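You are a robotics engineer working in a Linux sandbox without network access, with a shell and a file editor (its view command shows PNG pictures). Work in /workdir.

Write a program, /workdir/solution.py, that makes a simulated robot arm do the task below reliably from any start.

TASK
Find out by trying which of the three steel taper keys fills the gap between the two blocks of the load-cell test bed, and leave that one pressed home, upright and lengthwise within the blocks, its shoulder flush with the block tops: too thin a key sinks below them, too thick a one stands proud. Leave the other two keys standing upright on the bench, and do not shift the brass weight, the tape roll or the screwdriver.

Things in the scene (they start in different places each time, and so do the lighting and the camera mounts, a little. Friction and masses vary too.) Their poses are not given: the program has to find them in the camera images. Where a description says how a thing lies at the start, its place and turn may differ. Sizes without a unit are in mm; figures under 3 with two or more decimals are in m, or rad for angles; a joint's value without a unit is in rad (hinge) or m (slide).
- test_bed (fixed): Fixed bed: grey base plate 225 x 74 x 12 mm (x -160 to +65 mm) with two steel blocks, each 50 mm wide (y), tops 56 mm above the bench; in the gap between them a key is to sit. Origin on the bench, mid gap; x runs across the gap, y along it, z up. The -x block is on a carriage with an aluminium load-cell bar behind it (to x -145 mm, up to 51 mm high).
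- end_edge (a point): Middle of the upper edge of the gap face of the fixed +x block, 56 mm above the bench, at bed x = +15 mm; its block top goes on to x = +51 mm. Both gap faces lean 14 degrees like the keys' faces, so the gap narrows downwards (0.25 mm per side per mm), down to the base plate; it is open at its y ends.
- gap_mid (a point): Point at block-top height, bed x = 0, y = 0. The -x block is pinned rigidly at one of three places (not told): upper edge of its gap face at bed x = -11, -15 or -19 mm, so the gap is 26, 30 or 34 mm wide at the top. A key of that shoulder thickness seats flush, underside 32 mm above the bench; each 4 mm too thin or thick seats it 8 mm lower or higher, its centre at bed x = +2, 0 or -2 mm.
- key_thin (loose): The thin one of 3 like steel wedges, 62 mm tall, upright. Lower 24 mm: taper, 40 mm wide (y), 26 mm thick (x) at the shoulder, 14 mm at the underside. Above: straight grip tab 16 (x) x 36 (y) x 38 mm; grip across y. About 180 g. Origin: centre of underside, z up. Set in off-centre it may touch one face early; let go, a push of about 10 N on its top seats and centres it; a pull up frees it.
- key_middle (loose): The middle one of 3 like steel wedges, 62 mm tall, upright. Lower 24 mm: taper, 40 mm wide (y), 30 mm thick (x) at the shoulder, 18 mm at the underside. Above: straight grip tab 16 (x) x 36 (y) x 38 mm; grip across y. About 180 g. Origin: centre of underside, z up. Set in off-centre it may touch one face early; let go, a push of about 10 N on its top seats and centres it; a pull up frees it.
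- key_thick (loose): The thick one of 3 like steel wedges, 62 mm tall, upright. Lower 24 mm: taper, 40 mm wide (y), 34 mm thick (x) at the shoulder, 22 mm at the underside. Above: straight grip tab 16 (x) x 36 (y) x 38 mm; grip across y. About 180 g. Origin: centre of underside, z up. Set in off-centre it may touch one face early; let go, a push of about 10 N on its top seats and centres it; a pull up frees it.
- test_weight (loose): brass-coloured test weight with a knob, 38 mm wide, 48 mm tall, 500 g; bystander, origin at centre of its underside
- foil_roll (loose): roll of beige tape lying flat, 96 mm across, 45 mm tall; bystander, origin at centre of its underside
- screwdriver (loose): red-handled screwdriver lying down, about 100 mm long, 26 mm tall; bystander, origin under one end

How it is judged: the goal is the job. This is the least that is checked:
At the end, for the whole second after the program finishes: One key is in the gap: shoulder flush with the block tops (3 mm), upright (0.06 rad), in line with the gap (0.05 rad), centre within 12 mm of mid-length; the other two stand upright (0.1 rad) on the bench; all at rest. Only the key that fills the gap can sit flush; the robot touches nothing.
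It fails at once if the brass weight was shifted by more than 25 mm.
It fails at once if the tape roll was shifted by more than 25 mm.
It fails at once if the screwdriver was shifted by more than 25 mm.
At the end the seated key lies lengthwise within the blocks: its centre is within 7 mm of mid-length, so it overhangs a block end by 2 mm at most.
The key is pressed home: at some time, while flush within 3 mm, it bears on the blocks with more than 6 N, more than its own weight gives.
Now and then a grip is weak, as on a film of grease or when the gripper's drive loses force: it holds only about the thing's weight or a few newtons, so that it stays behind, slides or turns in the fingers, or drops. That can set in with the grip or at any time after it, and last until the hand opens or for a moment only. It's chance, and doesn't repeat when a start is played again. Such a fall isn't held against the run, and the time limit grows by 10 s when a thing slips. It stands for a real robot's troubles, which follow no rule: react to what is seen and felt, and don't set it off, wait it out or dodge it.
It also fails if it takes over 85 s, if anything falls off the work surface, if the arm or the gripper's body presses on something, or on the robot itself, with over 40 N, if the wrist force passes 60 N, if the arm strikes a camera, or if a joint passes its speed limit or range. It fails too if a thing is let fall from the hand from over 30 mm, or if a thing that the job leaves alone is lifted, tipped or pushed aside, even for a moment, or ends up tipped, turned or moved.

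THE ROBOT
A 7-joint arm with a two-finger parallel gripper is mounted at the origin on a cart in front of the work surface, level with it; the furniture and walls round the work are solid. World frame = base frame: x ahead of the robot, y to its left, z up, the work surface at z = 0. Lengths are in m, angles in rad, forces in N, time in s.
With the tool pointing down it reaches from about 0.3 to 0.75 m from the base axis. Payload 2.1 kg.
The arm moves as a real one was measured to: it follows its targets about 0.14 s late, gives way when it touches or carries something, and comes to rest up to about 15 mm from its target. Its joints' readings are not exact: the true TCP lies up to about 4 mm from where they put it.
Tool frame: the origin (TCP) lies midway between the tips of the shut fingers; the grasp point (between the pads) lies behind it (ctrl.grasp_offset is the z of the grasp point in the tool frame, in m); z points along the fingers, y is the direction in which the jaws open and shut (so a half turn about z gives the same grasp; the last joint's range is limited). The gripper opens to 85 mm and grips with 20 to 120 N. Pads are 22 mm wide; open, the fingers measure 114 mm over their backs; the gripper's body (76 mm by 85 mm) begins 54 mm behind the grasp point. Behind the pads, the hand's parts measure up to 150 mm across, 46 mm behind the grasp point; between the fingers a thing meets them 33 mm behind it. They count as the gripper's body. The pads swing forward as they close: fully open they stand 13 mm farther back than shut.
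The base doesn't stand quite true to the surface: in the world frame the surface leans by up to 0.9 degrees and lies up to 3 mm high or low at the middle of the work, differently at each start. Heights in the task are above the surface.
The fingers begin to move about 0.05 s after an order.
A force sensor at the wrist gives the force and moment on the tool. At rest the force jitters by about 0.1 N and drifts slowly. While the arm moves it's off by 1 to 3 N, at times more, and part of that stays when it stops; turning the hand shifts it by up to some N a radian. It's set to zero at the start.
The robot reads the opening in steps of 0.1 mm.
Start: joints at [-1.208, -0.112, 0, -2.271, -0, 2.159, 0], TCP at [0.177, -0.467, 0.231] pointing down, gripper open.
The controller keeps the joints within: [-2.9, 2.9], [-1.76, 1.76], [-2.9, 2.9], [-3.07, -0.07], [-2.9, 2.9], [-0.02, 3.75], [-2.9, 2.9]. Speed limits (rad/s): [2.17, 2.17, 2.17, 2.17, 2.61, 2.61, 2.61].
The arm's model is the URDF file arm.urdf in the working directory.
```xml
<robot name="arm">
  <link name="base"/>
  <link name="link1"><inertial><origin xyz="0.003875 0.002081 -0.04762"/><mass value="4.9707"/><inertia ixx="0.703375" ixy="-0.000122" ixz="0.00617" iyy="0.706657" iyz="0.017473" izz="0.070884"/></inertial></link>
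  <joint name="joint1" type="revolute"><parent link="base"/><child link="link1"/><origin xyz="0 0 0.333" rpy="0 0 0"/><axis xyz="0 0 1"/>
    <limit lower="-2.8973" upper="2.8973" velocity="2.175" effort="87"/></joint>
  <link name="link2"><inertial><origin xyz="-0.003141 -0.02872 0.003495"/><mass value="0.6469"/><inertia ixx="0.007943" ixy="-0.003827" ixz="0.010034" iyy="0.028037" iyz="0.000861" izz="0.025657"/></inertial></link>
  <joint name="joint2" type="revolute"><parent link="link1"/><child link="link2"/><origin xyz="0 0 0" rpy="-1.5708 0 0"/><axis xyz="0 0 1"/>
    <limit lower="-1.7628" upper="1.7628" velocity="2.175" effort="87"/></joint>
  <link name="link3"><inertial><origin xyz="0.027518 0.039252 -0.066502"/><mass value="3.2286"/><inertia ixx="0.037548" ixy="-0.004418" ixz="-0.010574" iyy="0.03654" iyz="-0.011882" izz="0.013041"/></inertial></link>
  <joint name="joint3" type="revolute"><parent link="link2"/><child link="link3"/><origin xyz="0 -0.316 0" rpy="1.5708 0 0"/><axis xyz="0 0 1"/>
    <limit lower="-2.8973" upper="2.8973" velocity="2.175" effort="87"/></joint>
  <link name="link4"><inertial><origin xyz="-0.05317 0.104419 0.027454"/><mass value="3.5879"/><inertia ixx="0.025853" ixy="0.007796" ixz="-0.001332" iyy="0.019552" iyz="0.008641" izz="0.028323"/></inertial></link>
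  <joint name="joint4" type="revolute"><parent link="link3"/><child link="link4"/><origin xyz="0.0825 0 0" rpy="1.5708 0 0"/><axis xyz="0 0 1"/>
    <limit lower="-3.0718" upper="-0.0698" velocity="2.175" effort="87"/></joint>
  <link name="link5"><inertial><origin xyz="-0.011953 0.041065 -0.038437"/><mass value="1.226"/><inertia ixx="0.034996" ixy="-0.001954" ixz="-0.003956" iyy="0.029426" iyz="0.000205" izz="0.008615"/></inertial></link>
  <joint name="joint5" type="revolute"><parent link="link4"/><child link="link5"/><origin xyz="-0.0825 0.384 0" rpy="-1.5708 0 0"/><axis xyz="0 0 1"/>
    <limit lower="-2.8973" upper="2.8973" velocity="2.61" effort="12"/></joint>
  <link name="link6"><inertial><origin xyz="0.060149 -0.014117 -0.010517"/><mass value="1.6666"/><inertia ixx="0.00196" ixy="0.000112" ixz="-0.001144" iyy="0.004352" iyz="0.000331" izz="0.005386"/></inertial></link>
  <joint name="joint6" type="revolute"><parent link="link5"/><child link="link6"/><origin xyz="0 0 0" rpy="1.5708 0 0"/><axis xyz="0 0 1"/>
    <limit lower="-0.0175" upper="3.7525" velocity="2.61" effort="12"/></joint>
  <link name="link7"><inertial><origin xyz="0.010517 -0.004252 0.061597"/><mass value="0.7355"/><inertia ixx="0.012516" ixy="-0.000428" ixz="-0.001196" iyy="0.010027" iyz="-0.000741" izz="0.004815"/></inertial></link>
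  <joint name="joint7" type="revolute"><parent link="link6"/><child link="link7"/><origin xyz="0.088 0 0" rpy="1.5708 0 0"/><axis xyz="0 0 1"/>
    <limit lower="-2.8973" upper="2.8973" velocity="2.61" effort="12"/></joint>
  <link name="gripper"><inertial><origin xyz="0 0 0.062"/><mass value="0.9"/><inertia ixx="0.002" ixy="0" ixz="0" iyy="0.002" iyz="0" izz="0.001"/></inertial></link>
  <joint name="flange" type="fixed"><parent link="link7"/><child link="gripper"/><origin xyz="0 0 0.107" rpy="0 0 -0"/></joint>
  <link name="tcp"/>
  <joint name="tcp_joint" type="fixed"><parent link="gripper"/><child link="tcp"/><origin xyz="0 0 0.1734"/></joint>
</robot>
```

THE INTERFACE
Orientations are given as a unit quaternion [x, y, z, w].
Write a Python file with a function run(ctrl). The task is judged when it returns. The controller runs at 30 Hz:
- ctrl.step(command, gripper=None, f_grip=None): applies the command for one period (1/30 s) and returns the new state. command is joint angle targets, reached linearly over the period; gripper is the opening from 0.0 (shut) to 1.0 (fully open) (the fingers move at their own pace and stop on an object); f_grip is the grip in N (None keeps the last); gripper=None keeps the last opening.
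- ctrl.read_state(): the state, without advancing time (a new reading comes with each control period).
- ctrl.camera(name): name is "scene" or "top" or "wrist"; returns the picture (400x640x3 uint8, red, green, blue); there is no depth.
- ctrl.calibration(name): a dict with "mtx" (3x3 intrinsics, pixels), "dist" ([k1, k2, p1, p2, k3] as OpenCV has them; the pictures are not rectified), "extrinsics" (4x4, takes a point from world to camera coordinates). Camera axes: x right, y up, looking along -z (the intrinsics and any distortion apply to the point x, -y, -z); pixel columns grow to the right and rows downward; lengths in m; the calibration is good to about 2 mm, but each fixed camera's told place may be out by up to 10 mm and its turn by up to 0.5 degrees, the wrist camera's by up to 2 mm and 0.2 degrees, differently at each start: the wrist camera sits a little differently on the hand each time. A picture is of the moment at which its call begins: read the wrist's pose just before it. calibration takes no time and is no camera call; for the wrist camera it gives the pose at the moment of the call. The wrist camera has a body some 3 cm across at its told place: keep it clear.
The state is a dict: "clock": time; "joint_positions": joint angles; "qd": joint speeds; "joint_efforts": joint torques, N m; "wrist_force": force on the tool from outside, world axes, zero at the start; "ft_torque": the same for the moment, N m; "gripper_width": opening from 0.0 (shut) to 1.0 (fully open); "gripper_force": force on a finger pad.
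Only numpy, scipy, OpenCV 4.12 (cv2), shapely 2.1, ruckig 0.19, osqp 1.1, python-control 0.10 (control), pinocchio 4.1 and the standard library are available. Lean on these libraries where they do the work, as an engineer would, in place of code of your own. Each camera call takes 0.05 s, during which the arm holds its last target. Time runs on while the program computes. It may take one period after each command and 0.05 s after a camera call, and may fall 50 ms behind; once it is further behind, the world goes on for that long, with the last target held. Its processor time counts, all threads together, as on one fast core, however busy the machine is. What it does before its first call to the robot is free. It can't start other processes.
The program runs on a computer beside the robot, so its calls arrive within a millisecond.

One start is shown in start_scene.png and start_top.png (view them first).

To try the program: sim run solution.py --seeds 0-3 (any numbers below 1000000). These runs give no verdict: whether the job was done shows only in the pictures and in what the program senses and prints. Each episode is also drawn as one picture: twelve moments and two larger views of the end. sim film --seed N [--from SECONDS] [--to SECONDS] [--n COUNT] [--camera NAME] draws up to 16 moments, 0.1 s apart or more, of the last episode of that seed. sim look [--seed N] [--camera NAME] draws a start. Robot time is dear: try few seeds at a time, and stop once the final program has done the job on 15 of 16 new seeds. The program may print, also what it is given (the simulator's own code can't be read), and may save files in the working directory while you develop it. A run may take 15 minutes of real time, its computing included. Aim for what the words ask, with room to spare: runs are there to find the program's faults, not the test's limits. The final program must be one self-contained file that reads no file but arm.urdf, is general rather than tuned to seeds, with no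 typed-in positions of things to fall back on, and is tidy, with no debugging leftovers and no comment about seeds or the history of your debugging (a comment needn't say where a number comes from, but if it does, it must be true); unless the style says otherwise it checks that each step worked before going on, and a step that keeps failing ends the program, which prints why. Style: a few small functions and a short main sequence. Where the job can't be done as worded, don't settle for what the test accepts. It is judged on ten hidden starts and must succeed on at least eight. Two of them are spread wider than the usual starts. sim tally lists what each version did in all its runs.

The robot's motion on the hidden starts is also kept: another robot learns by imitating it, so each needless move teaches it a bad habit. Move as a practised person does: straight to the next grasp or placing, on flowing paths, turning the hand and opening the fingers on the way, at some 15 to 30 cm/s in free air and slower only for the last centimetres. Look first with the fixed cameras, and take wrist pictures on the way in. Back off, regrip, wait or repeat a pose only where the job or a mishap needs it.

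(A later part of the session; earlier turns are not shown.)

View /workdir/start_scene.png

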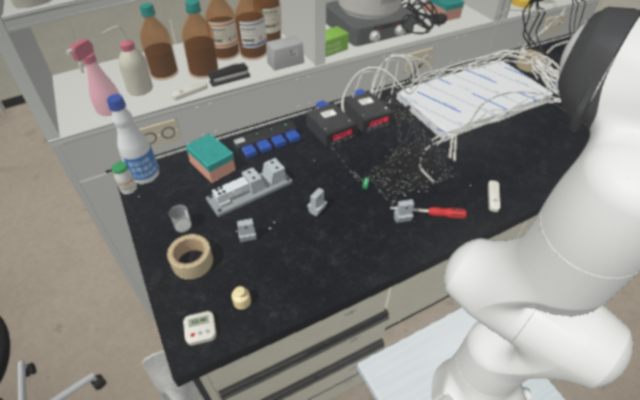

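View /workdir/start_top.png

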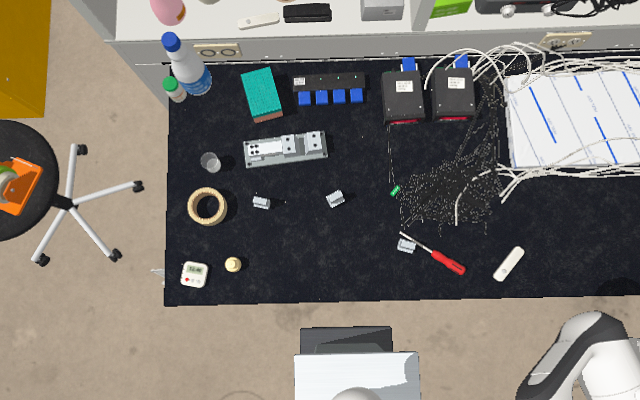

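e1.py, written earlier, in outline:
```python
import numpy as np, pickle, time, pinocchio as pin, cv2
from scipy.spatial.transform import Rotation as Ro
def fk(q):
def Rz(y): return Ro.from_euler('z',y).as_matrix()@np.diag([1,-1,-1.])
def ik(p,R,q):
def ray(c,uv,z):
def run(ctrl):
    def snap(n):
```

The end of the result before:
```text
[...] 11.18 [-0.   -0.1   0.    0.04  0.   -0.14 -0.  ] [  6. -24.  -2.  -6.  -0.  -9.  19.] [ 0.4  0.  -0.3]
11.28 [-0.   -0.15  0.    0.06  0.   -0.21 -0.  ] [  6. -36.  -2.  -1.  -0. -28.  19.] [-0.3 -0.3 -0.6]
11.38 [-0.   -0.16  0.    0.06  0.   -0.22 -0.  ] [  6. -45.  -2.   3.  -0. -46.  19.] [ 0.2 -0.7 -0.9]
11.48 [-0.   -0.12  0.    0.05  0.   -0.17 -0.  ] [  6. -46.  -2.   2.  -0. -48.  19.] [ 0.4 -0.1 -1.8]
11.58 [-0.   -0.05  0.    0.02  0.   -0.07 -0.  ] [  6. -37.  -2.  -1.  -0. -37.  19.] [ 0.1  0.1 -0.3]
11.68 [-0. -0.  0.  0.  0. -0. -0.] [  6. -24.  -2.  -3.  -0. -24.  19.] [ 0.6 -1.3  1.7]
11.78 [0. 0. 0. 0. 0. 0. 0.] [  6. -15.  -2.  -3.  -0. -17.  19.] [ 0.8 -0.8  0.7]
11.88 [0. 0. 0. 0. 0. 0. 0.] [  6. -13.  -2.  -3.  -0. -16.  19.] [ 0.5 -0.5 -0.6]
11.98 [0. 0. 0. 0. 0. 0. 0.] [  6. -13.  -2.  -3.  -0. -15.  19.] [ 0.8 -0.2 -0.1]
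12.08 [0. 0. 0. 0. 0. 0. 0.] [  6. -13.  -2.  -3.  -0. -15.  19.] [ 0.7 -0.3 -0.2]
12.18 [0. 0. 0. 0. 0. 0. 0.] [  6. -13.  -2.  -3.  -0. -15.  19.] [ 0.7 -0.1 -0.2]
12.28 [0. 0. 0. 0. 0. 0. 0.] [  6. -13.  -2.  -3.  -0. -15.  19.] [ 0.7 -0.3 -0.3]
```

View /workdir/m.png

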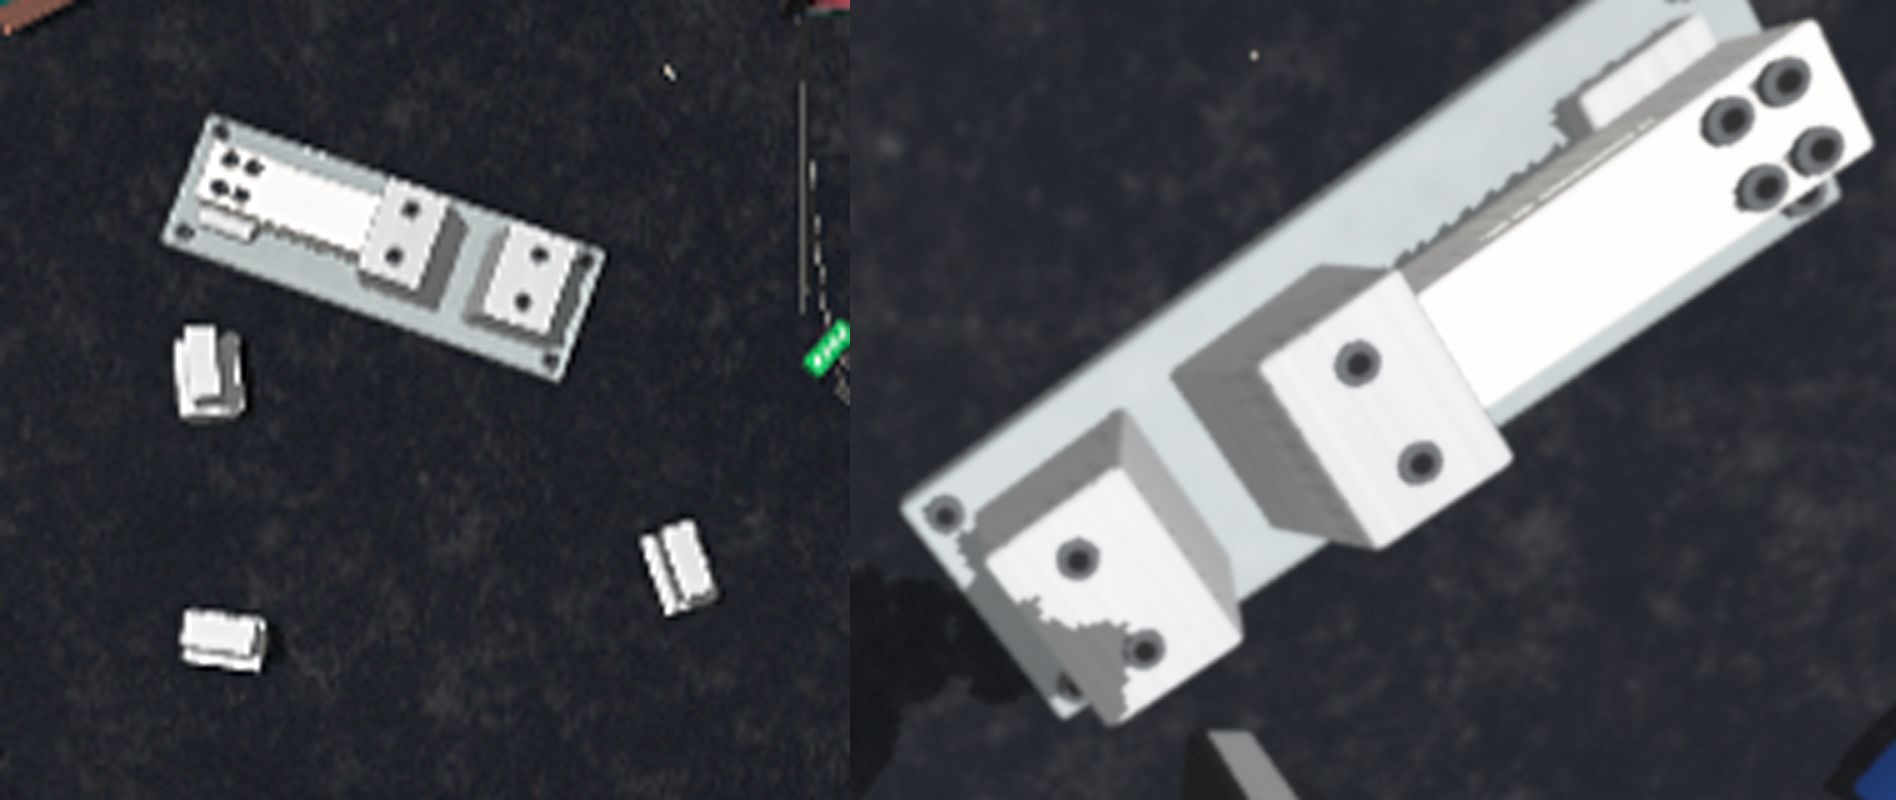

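```bash
cd /workdir; cat > ident.py <<'E'
import pickle,numpy as np,pinocchio as pin
from e1 import m,d,F
np.set_printoptions(precision=3,suppress=True,linewidth=200)
L,P=pickle.load(open('d/e1.pkl','rb'))
t=np.array([s['clock'] for _,s in L]);C=np.array([c for c,_ in L]);Q=np.array([s['joint_positions'] for _,s in L]);V=np.array([s['qd'] for _,s in L]);E=np.array([s['joint_efforts'] for _,s in L])
for dl in (0,.5,1,1.5,2):
  A=[];b=[]
  for i in range(4,len(L)):
    if t[i]-t[i-3]>.11: continue
    q=Q[i];c=np.array([np.interp(t[i]-dl/30,t,C[:,j]) for j in range(7)]);e=c-q
    J=pin.computeFrameJacobian(m,d,q,F,pin.LOCAL_WORLD_ALIGNED).copy()
    J[:3]+=np.cross(J[3:].T,[0,0,.1734]).T
    cols=[np.diag(e),np.diag(-V[i])]+[(J[k].T@J[k]@x)[:,None] for x in(e,-V[i]) for k in(slice(0,3),slice(3,6))]
    A.append(np.hstack(cols)); b.append(E[i]-pin.rnea(m,d,q,V[i],0*q))
  A=np.vstack(A);b=np.concatenate(b);x=np.linalg.lstsq(A,b,rcond=None)[0]
  print(dl,x,(A@x-b).reshape(-1,7).std(0),b.reshape(-1,7).std(0))
for i in range(0,170,6): print(V[i],E[i]-pin.rnea(m,d,Q[i],V[i],0*Q[i]))
E
python ident.py
```

```text
0 [ 43.661  27.611  40.732  31.622 327.622  19.489   4.792   6.721   5.271   0.144   6.684  -1.01    1.903   0.513 336.034  18.854  38.114   2.858] [0.156 0.241 0.105 0.197 0.056 0.046 0.07 ] [0.974 1.319 0.741 0.928 0.174 0.338 0.341]
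0.5 [  46.692   27.169   38.883   31.635 -369.486   20.192    3.594    6.282    5.48    -0.488    6.352    0.003    1.7      0.316  378.924   22.162   37.595    2.921] [0.105 0.186 0.087 0.142 0.072 0.053 0.042] [0.974 1.319 0.741 0.928 0.174 0.338 0.341]
1 [   48.922    27.209    37.38     31.026 -1187.243    20.549     1.678     5.634     5.876    -1.714     5.899     1.575     1.407     0.074   419.922    25.186    35.5       2.836] [0.11  0.165 0.103 0.137 0.096 0.07  0.06 ] [0.974 1.319 0.741 0.928 0.174 0.338 0.341]
1.5 [   49.423    28.44     36.669    29.829 -1768.063    20.713     0.037     4.761     6.307    -3.047     5.284     3.097     1.052    -0.095   446.699    26.745    30.807     2.52 ] [0.183 0.211 0.146 0.2   0.114 0.081 0.09 ] [0.974 1.319 0.741 0.928 0.174 0.338 0.341]
2 [   48.214    30.785    36.989    28.109 -2229.384    20.813    -1.198     3.743     6.808    -5.027     4.571     4.952     0.676    -0.186   460.53     27.056    24.387     2.061] [0.29  0.311 0.211 0.299 0.129 0.086 0.122] [0.974 1.319 0.741 0.928 0.174 0.338 0.341]
[ 0.    -0.001 -0.     0.001 -0.002 -0.001 -0.001] [-0.081  0.18  -0.075  0.069 -0.017  0.002  0.003]
[ 0.006 -0.001  0.005  0.002 -0.002 -0.    -0.002] [ 0.912  0.104  0.576  0.129  0.017  0.029 -0.11 ]
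[ 0.171 -0.001  0.005 -0.001 -0.003 -0.    -0.001] [2.065 0.046 1.526 0.3   0.11  0.025 0.042]
[ 0.419  0.001  0.016  0.001 -0.001 -0.     0.002] [ 2.154 -0.108  1.613  0.714  0.322  0.04   0.374]
[ 0.682 -0.     0.02   0.003  0.001  0.002  0.105] [ 1.918 -0.261  1.394  1.393  0.4    0.07   0.423]
[ 0.897  0.001  0.017  0.02  -0.004 -0.001  0.155] [ 1.266 -0.255  0.821  1.824  0.41  -0.078  0.441]
[ 1.027  0.002  0.012  0.039  0.001 -0.021  0.165] [ 0.531  0.111  0.298  1.631  0.379 -0.307  0.409]
[ 1.057 -0.     0.004  0.042 -0.002 -0.041  0.163] [-0.231  0.269 -0.355  1.539  0.385 -0.308  0.458]
[ 0.705  0.001 -0.     0.022 -0.002 -0.03   0.068] [-1.427 -0.025 -1.682  1.433  0.242 -0.285  0.349]
[ 0.737  0.     0.003  0.026  0.    -0.027  0.088] [ 0.572 -0.025 -0.216  1.549  0.3   -0.309  0.443]
[ 0.408 -0.001  0.001  0.012 -0.002 -0.016  0.026] [-0.954 -0.195 -1.75   1.476  0.19  -0.352  0.402]
[ 0.28   0.002  0.001  0.012  0.    -0.01   0.028] [-0.472 -0.234 -1.473  1.497  0.189 -0.342  0.401]
[ 0.098  0.001 -0.005  0.004 -0.002 -0.003 -0.001] [-0.695 -0.287 -1.839  1.455  0.169 -0.328  0.372]
[ 0.001  0.001 -0.02  -0.    -0.001 -0.001 -0.001] [ 0.42  -0.28  -0.776  1.434  0.106 -0.358  0.219]
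[ 0.    -0.002 -0.007  0.002 -0.     0.002  0.   ] [ 0.634 -0.288 -0.531  1.479  0.144 -0.321  0.186]
[ 0.    -0.002 -0.    -0.     0.002  0.001 -0.001] [ 0.557 -0.279 -0.609  1.484  0.116 -0.295  0.223]
[ 0.     0.001  0.001 -0.    -0.    -0.    -0.001] [ 0.601 -0.269 -0.57   1.46   0.147 -0.289  0.2  ]
[ 0.002  0.01  -0.032  0.002 -0.001  0.001 -0.018] [-0.937  0.49  -1.192 -0.125 -0.162 -0.222 -0.451]
[-0.185  0.025 -0.052 -0.174 -0.001  0.17  -0.525] [-3.676  1.068 -2.269 -1.806 -0.253  0.307 -0.464]
[-0.428  0.009 -0.026 -0.401  0.     0.39  -0.878] [-2.184  0.269 -1.17  -0.868 -0.203  0.312 -0.4  ]
[-0.408  0.002 -0.009 -0.395 -0.002  0.372 -0.807] [-0.479 -0.872  0.191  0.149 -0.118  0.44  -0.344]
[-0.202 -0.001  0.001 -0.222 -0.     0.202 -0.424] [-0.011 -1.913  0.756  0.598 -0.121  0.468 -0.278]
[-0.003  0.     0.002 -0.031  0.     0.028 -0.058] [-0.823 -2.024  0.459  0.111 -0.111  0.454 -0.343]
[-0.001 -0.002 -0.001  0.004  0.002  0.005 -0.006] [-0.932 -1.848  0.385 -0.235 -0.154  0.368 -0.347]
[-0.003  0.001 -0.002 -0.    -0.001 -0.001 -0.002] [-0.946 -1.886  0.401 -0.222 -0.158  0.363 -0.415]
[ 0.001 -0.    -0.     0.001  0.     0.    -0.001] [-0.908 -1.883  0.433 -0.24  -0.143  0.413 -0.367]
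[-0.001 -0.001  0.002 -0.028 -0.002  0.063  0.003] [-0.89  -0.3    0.4   -1.114 -0.132  0.411 -0.396]
[-0.002  0.136 -0.002 -0.167 -0.001  0.361  0.003] [-0.942  2.734  0.38  -1.6   -0.181  0.253 -0.452]
[-0.     0.312 -0.001 -0.095 -0.     0.366 -0.003] [-0.974 -0.262  0.408  0.218 -0.149  0.408 -0.4  ]
```

```bash
cd /workdir; cat > g1.py <<'E'
import pickle,cv2,numpy as np
from scipy.optimize import least_squares
np.set_printoptions(precision=2,suppress=True,linewidth=200)
L,P=pickle.load(open('d/e1.pkl','rb'))
def proj(c,p):
    x=(p@c['extrinsics'][:3,:3].T+c['extrinsics'][:3,3])*[1,-1,-1]
    return cv2.projectPoints(x,np.zeros(3),np.zeros(3),c['mtx'],c['dist'])[0][:,0]
out=[]
for k in(3,4,7,8,9,10):
    g=P[k][1][...,1]
    cl=cv2.morphologyEx(g,cv2.MORPH_CLOSE,cv2.getStructuringElement(cv2.MORPH_ELLIPSE,(23,23)))
    r=(cl.astype(float)-g)/(cl+10.)*(cl>90)
    n,lab,st,ce=cv2.connectedComponentsWithStats((r>.6).astype(np.uint8))
    print(k,[(ce[i].round(1).tolist(),int(st[i,4])) for i in range(1,n) if 3<st[i,4]<300 and abs(st[i,2]-st[i,3])<4 and ce[i,0]>200 and ce[i,1]<300])
    out.append(cv2.resize(P[k][1][0:320,220:640,::-1],None,fx=2,fy=2,interpolation=cv2.INTER_CUBIC))
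cv2.imwrite('m.png',np.vstack([np.hstack(out[i:i+2]) for i in(0,2,4)]))
I=[cv2.imread(f'pics/look_{i}.png') for i in range(1,7)]
C=[(306,168),(317,150),(362,139),(337,214),(290,158),(262,163)]
o=[cv2.resize(i[y-35:y+35,x-55:x+55],None,fx=6,fy=6,interpolation=cv2.INTER_CUBIC) for i,(x,y) in zip(I,C)]
cv2.imwrite('m2.png',np.vstack([np.hstack(o[i:i+2]) for i in(0,2,4)]))
E
python g1.py
```

View /workdir/m.png

View /workdir/m2.png

```text
3 [([506.2, 168.4], 70), ([359.0, 209.7], 7), ([208.1, 229.5], 13), ([547.5, 238.0], 8), ([202.8, 243.9], 33), ([382.2, 241.2], 11), ([453.0, 252.0], 11), ([349.7, 257.7], 18), ([414.1, 264.9], 94), ([376.6, 265.6], 13), ([534.3, 266.3], 10), ([545.6, 268.1], 11), ([396.4, 272.8], 5), ([451.2, 281.3], 103), ([528.7, 280.7], 10), ([540.6, 282.1], 11)]
4 [([437.4, 89.8], 5), ([606.2, 179.5], 19), ([396.1, 208.5], 62), ([249.0, 223.0], 9), ([438.6, 232.3], 19), ([638.2, 244.0], 4), ([257.6, 258.6], 13), ([234.2, 267.7], 11), ([231.7, 275.3], 11), ([324.5, 280.5], 12), ([250.2, 281.0], 10), ([274.2, 288.2], 4)]
7 [([560.3, 0.4], 7), ([574.9, 10.8], 37), ([566.9, 15.5], 16), ([597.0, 27.2], 4), ([604.9, 45.9], 61), ([586.7, 58.6], 61), ([635.5, 64.3], 28), ([615.8, 68.2], 62), ([597.8, 80.6], 58), ([621.5, 76.5], 4), ([611.4, 83.8], 11), ([465.2, 138.0], 45), ([512.8, 159.8], 9), ([485.6, 170.5], 46), ([330.5, 187.5], 24), ([373.9, 201.9], 43), ([395.6, 231.2], 39), ([408.2, 243.8], 8)]
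8 [([347.4, 108.0], 30), ([382.7, 123.4], 29), ([307.6, 201.7], 29), ([281.0, 205.0], 21), ([341.3, 215.1], 29), ([450.8, 280.8], 58)]
9 [([295.3, 7.9], 33), ([319.5, 8.7], 34), ([584.2, 115.2], 4), ([287.7, 139.7], 28), ([324.5, 140.5], 32), ([288.3, 232.6], 31), ([322.4, 232.9], 29), ([339.6, 240.2], 5)]
10 [([271.9, 156.1], 67), ([322.6, 157.4], 67), ([245.4, 242.9], 8), ([274.0, 279.4], 55), ([320.0, 280.2], 52)]
```

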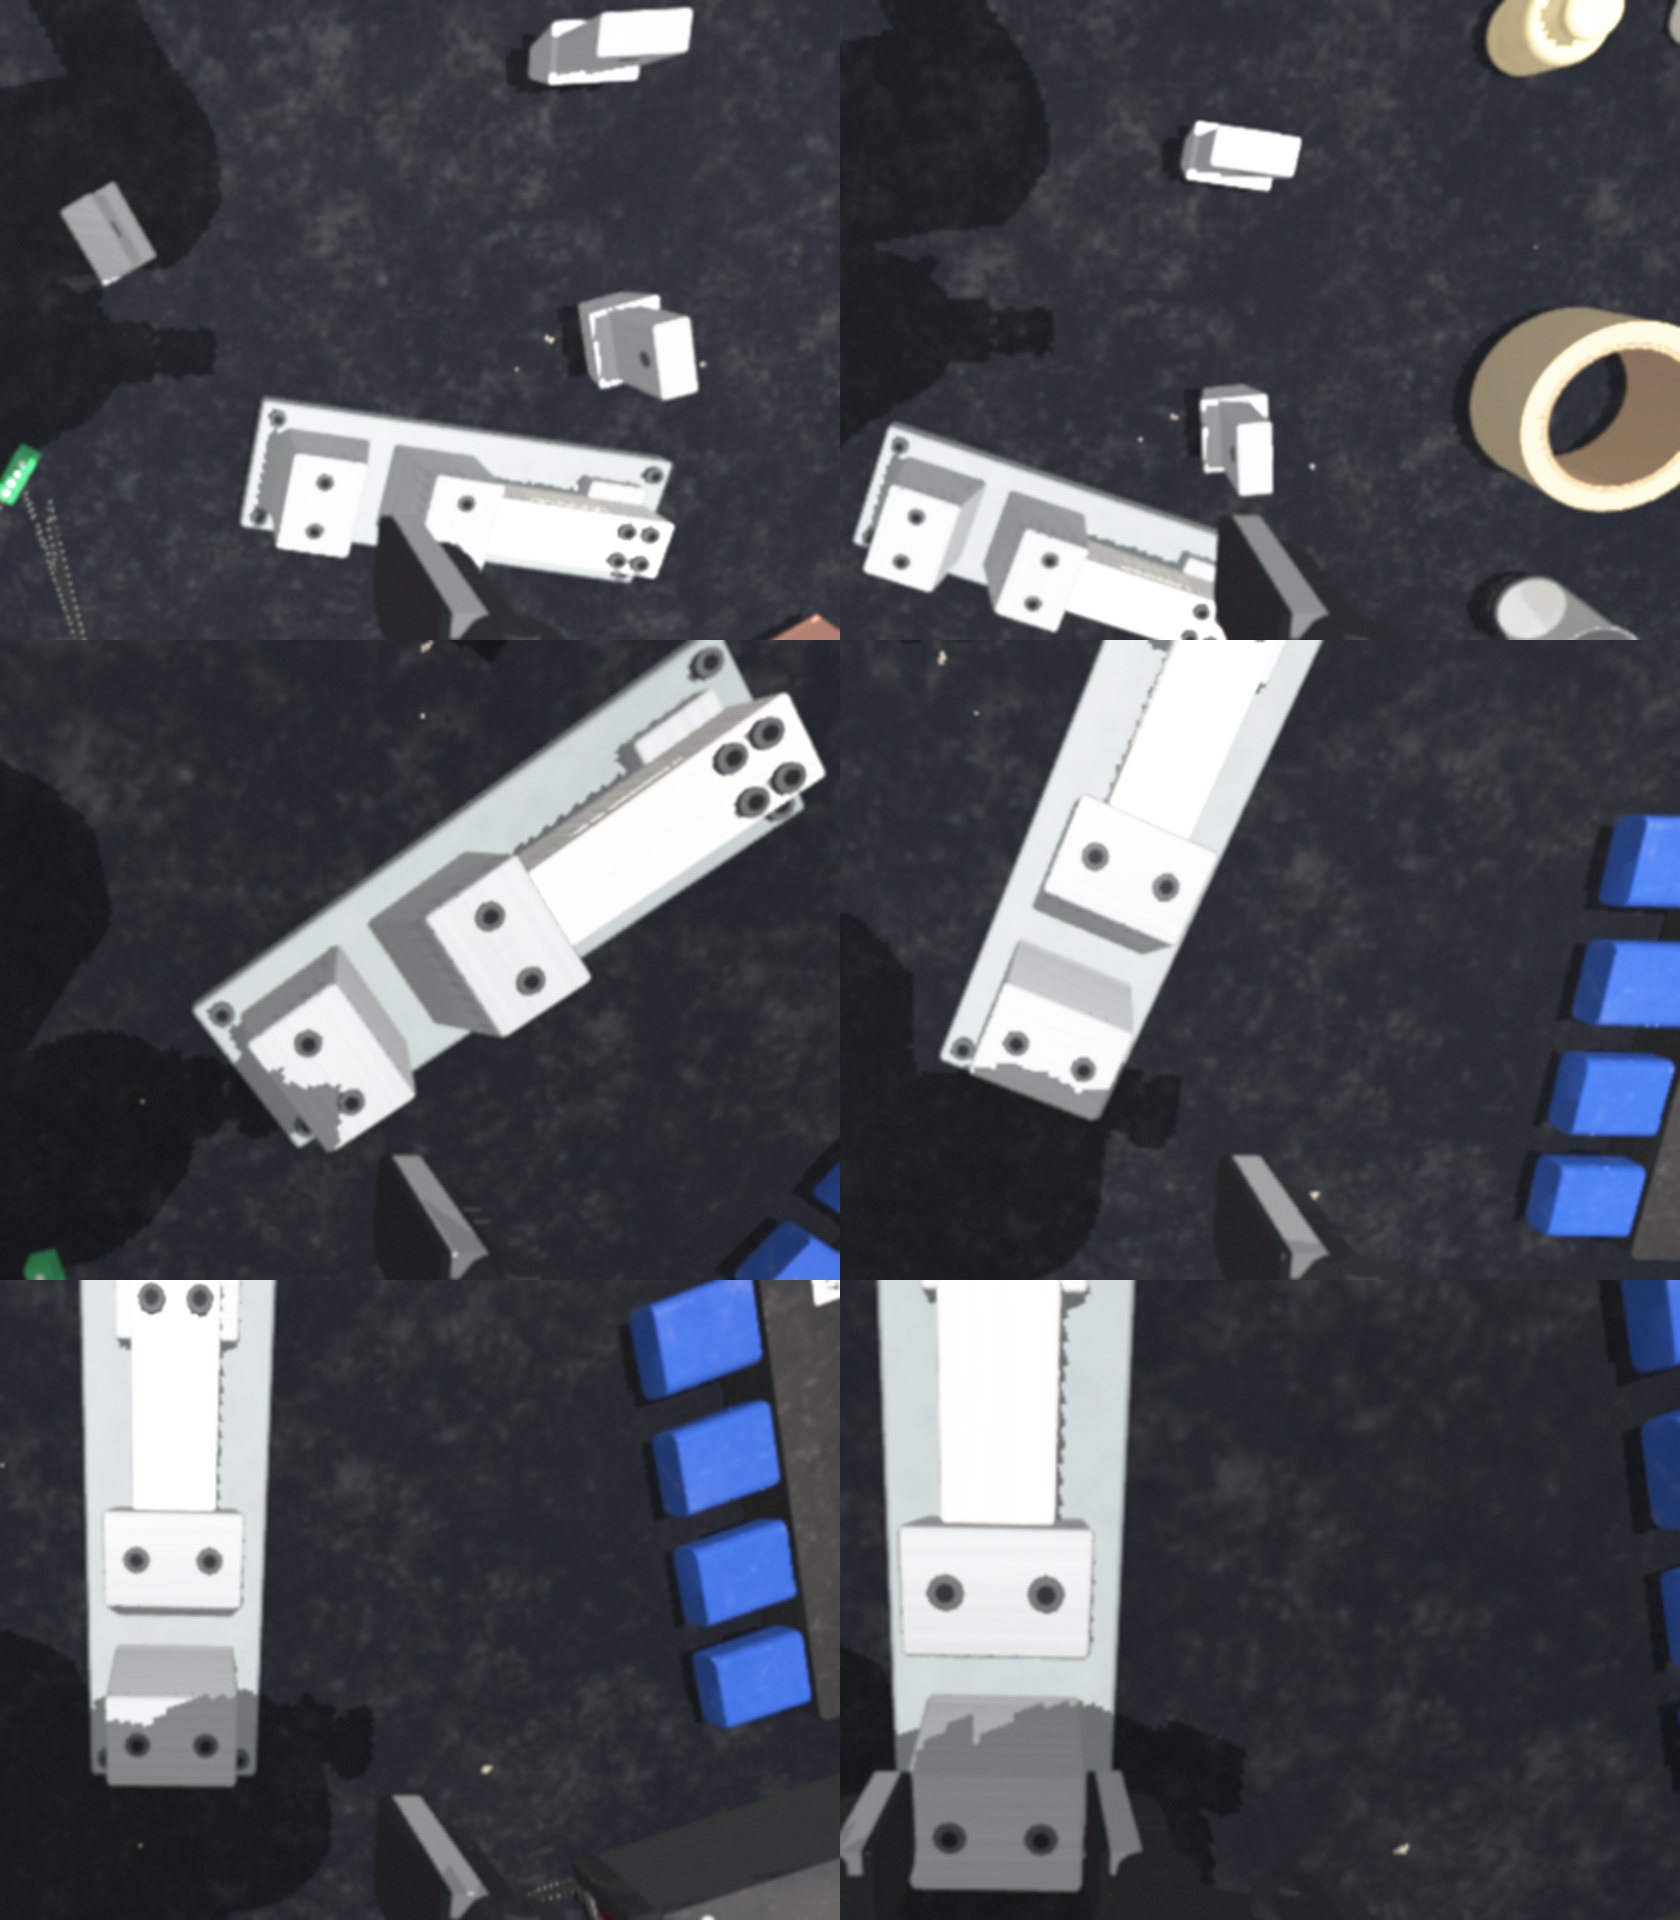

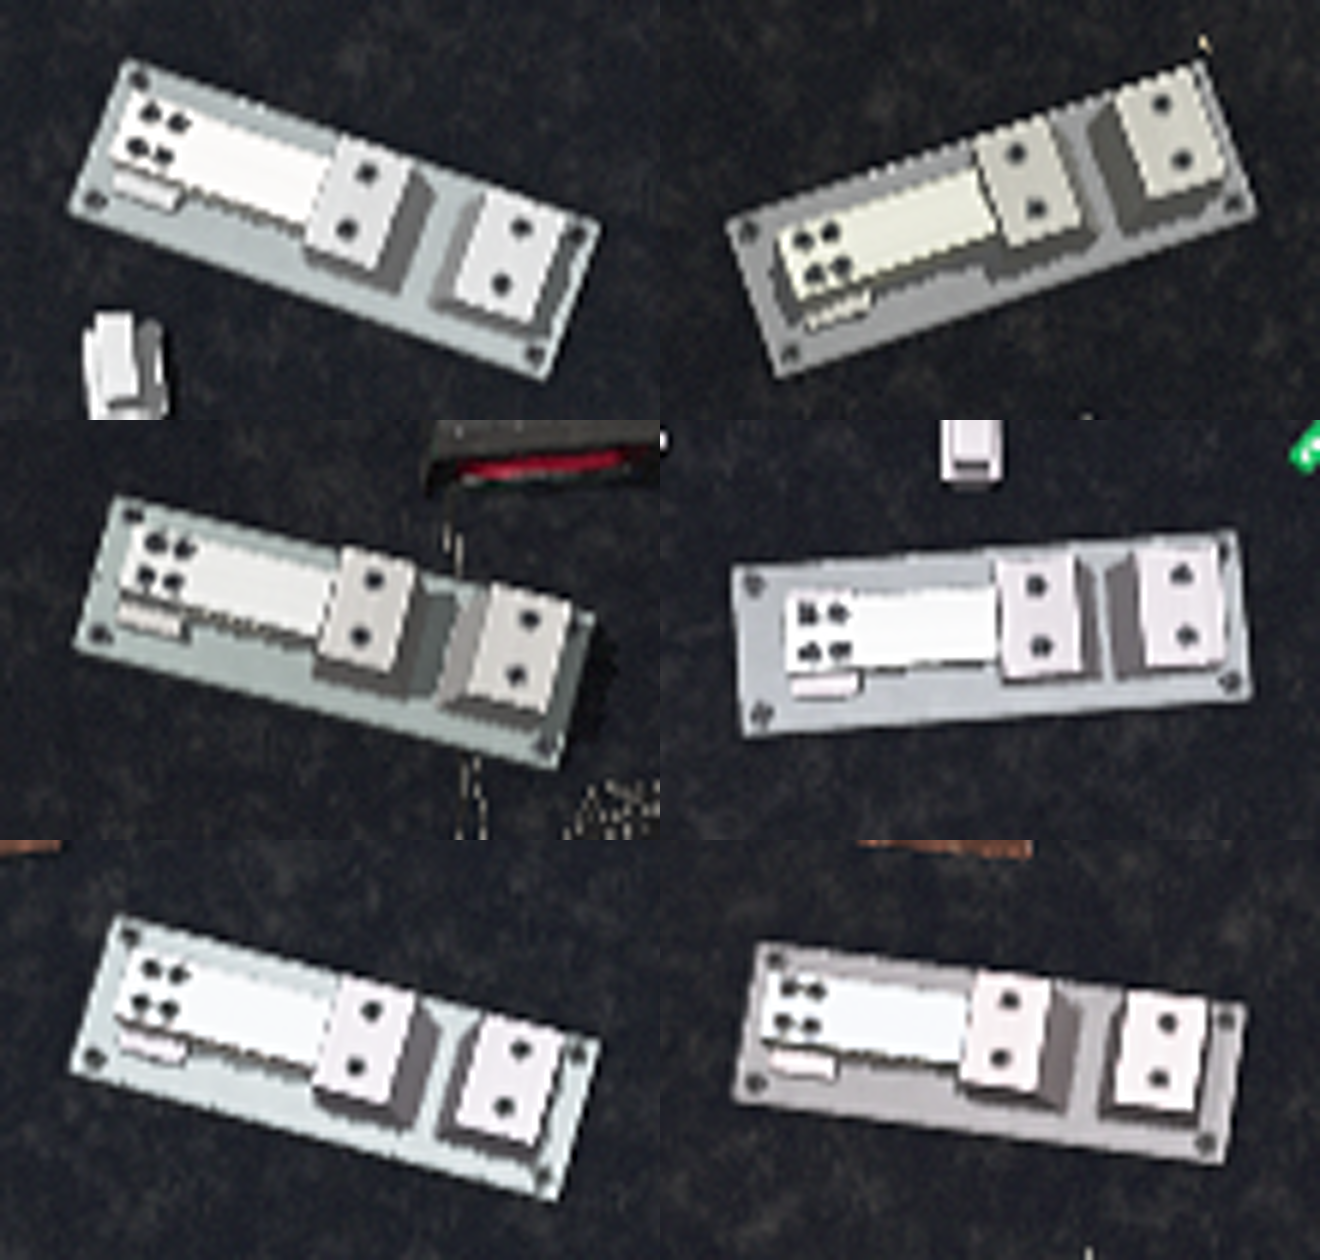

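```bash
cd /workdir; cat > g2.py <<'E'
exec(open('g1.py').read().split('out=[]')[0])
O={'f1':{3:(382.2,241.2),4:(257.6,258.6),7:(373.9,201.9),8:(307.6,201.7),9:(288.3,232.6),10:(274,279.4)},
'f2':{3:(376.6,265.6),4:(250.2,281),7:(395.6,231.2),8:(341.3,215.1),9:(322.4,232.9),10:(320,280.2)},
'm1':{3:(453,252),4:(324.5,280.5),7:(465.2,138),8:(347.4,108),9:(287.7,139.7),10:(271.9,156.1)},
'm2':{7:(485.6,170.5),8:(382.7,123.4),9:(324.5,140.5),10:(322.6,157.4)},
'l1':{3:(534.3,266.3),7:(586.7,58.6),9:(295.3,7.9)},'l2':{3:(528.7,280.7),7:(597.8,80.6),9:(319.5,8.7)},
'l3':{3:(545.6,268.1),7:(604.9,45.9)},'l4':{3:(540.6,282.1),7:(615.8,68.2)},
'p1':{3:(359,209.7),4:(249,223),7:(330.5,187.5),8:(281,205)},'p2':{3:(547.5,238),7:(574.9,10.8)}}
def px(x,y,col,row): return (220+(x-840*col+.5)/2-.5,(y-640*row+.5)/2-.5)
O['cf_in1']={3:px(367,462,0,0),7:px(338,984,0,1),8:px(1008,982,1,1),9:px(106,1695,0,2)}
O['cf_out2']={3:px(275,548,0,0),7:px(333,1152,0,1),8:px(1099,1121,1,1),9:px(236,1787,0,2),10:px(1081,1892,1,2)}
O['cf_out1']={3:px(295,452,0,0),7:px(248,1045,0,1),9:px(106,1786,0,2),10:px(910,1890,1,2)}
O['cm_in1']={3:px(436,475,0,0),7:px(426,912,0,1),8:px(1044,888,1,1),9:px(106,1606,0,2),10:px(903,1655,1,2)}
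X={}
for n,o in O.items():
    r=least_squares(lambda p:np.concatenate([proj(P[k][2],p[None])[0]-uv for k,uv in o.items()]),[.6,.07,.05]);X[n]=r.x;print(n,r.x*1000,r.fun)
a=(X['f1']+X['f2'])/2;b=(X['m1']+X['m2'])/2;ex=(a-b)/np.linalg.norm(a-b);ey=np.cross([0,0,1],ex);ez=np.cross(ex,ey)
for n in X: print(n,np.array([ex,ey,ez])@(X[n]-a)*1000)
E
python g2.py
```

```text
f1 [583.77  44.71  63.18] [-1.95  1.63 -2.93  1.59 -0.37  0.33 -0.19 -0.79 -0.56 -1.35 -1.58 -1.38]
f2 [608.07  36.33  63.11] [-1.52  1.52 -2.98  1.6  -0.29  0.47 -0.31 -0.9  -0.47 -1.17 -1.49 -1.3 ]
m1 [606.47 109.97  63.44] [-2.16  1.34 -3.13  1.31 -0.5   0.53 -0.33 -0.75 -0.23 -1.22 -1.49 -1.56]
m2 [630.91 100.98  64.04] [-0.32  1.48  0.07  0.15  0.02 -0.51 -0.89 -0.65]
l1 [638.37 188.7   58.75] [-2.26  1.42  0.09 -0.21 -1.13 -0.98]
l2 [653.32 183.42  58.56] [-1.74  1.27 -0.03  0.04 -1.09 -0.97]
l3 [639.29 197.67  63.55] [-1.39  1.2   0.01 -1.07]
l4 [648.9  188.54  71.44] [-1.01  1.46 -0.21 -1.03]
p1 [561.22  30.37  22.12] [-1.36  0.73 -1.87  1.24  0.02 -0.83 -0.63 -1.94]
p2 [629.16 224.43  20.89] [-1.7   0.83  0.27 -1.07]
cf_in1 [579.37  66.3   61.8 ] [-1.36  3.53 -1.18 -0.55 -1.05 -0.85 -0.1  -1.01]
cf_out2 [614.35  17.16  62.83] [-0.68  2.18 -0.65  2.43 -1.65 -0.46 -0.3  -1.59 -0.81 -1.04]
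cf_out1 [567.44  32.81  62.71] [-1.9   3.14 -1.11  0.88  0.01 -1.45 -1.97 -1.14]
cm_in1 [590.18  98.15  61.77] [-1.34  1.9  -1.06  3.58 -0.57  0.13 -1.07 -1.6  -1.85 -2.21]
f1 [  0.06 -12.85   0.03]
f2 [-0.06 12.85 -0.03]
m1 [-69.03 -13.02  -0.3 ]
m2 [-68.64  13.02   0.3 ]
l1 [-153.83   -8.97   -5.72]
l2 [-153.8     6.89   -5.91]
l3 [-162.65  -11.06   -1.  ]
l4 [-157.28    1.03    6.94]
p1 [ 21.41 -29.39 -40.85]
p2 [-184.18  -29.47  -43.84]
cf_in1 [-18.84 -24.15  -1.51]
cf_out2 [15.94 25.12 -0.18]
cf_out1 [ 16.7  -24.33  -0.29]
cm_in1 [-52.48 -24.48  -1.83]
```

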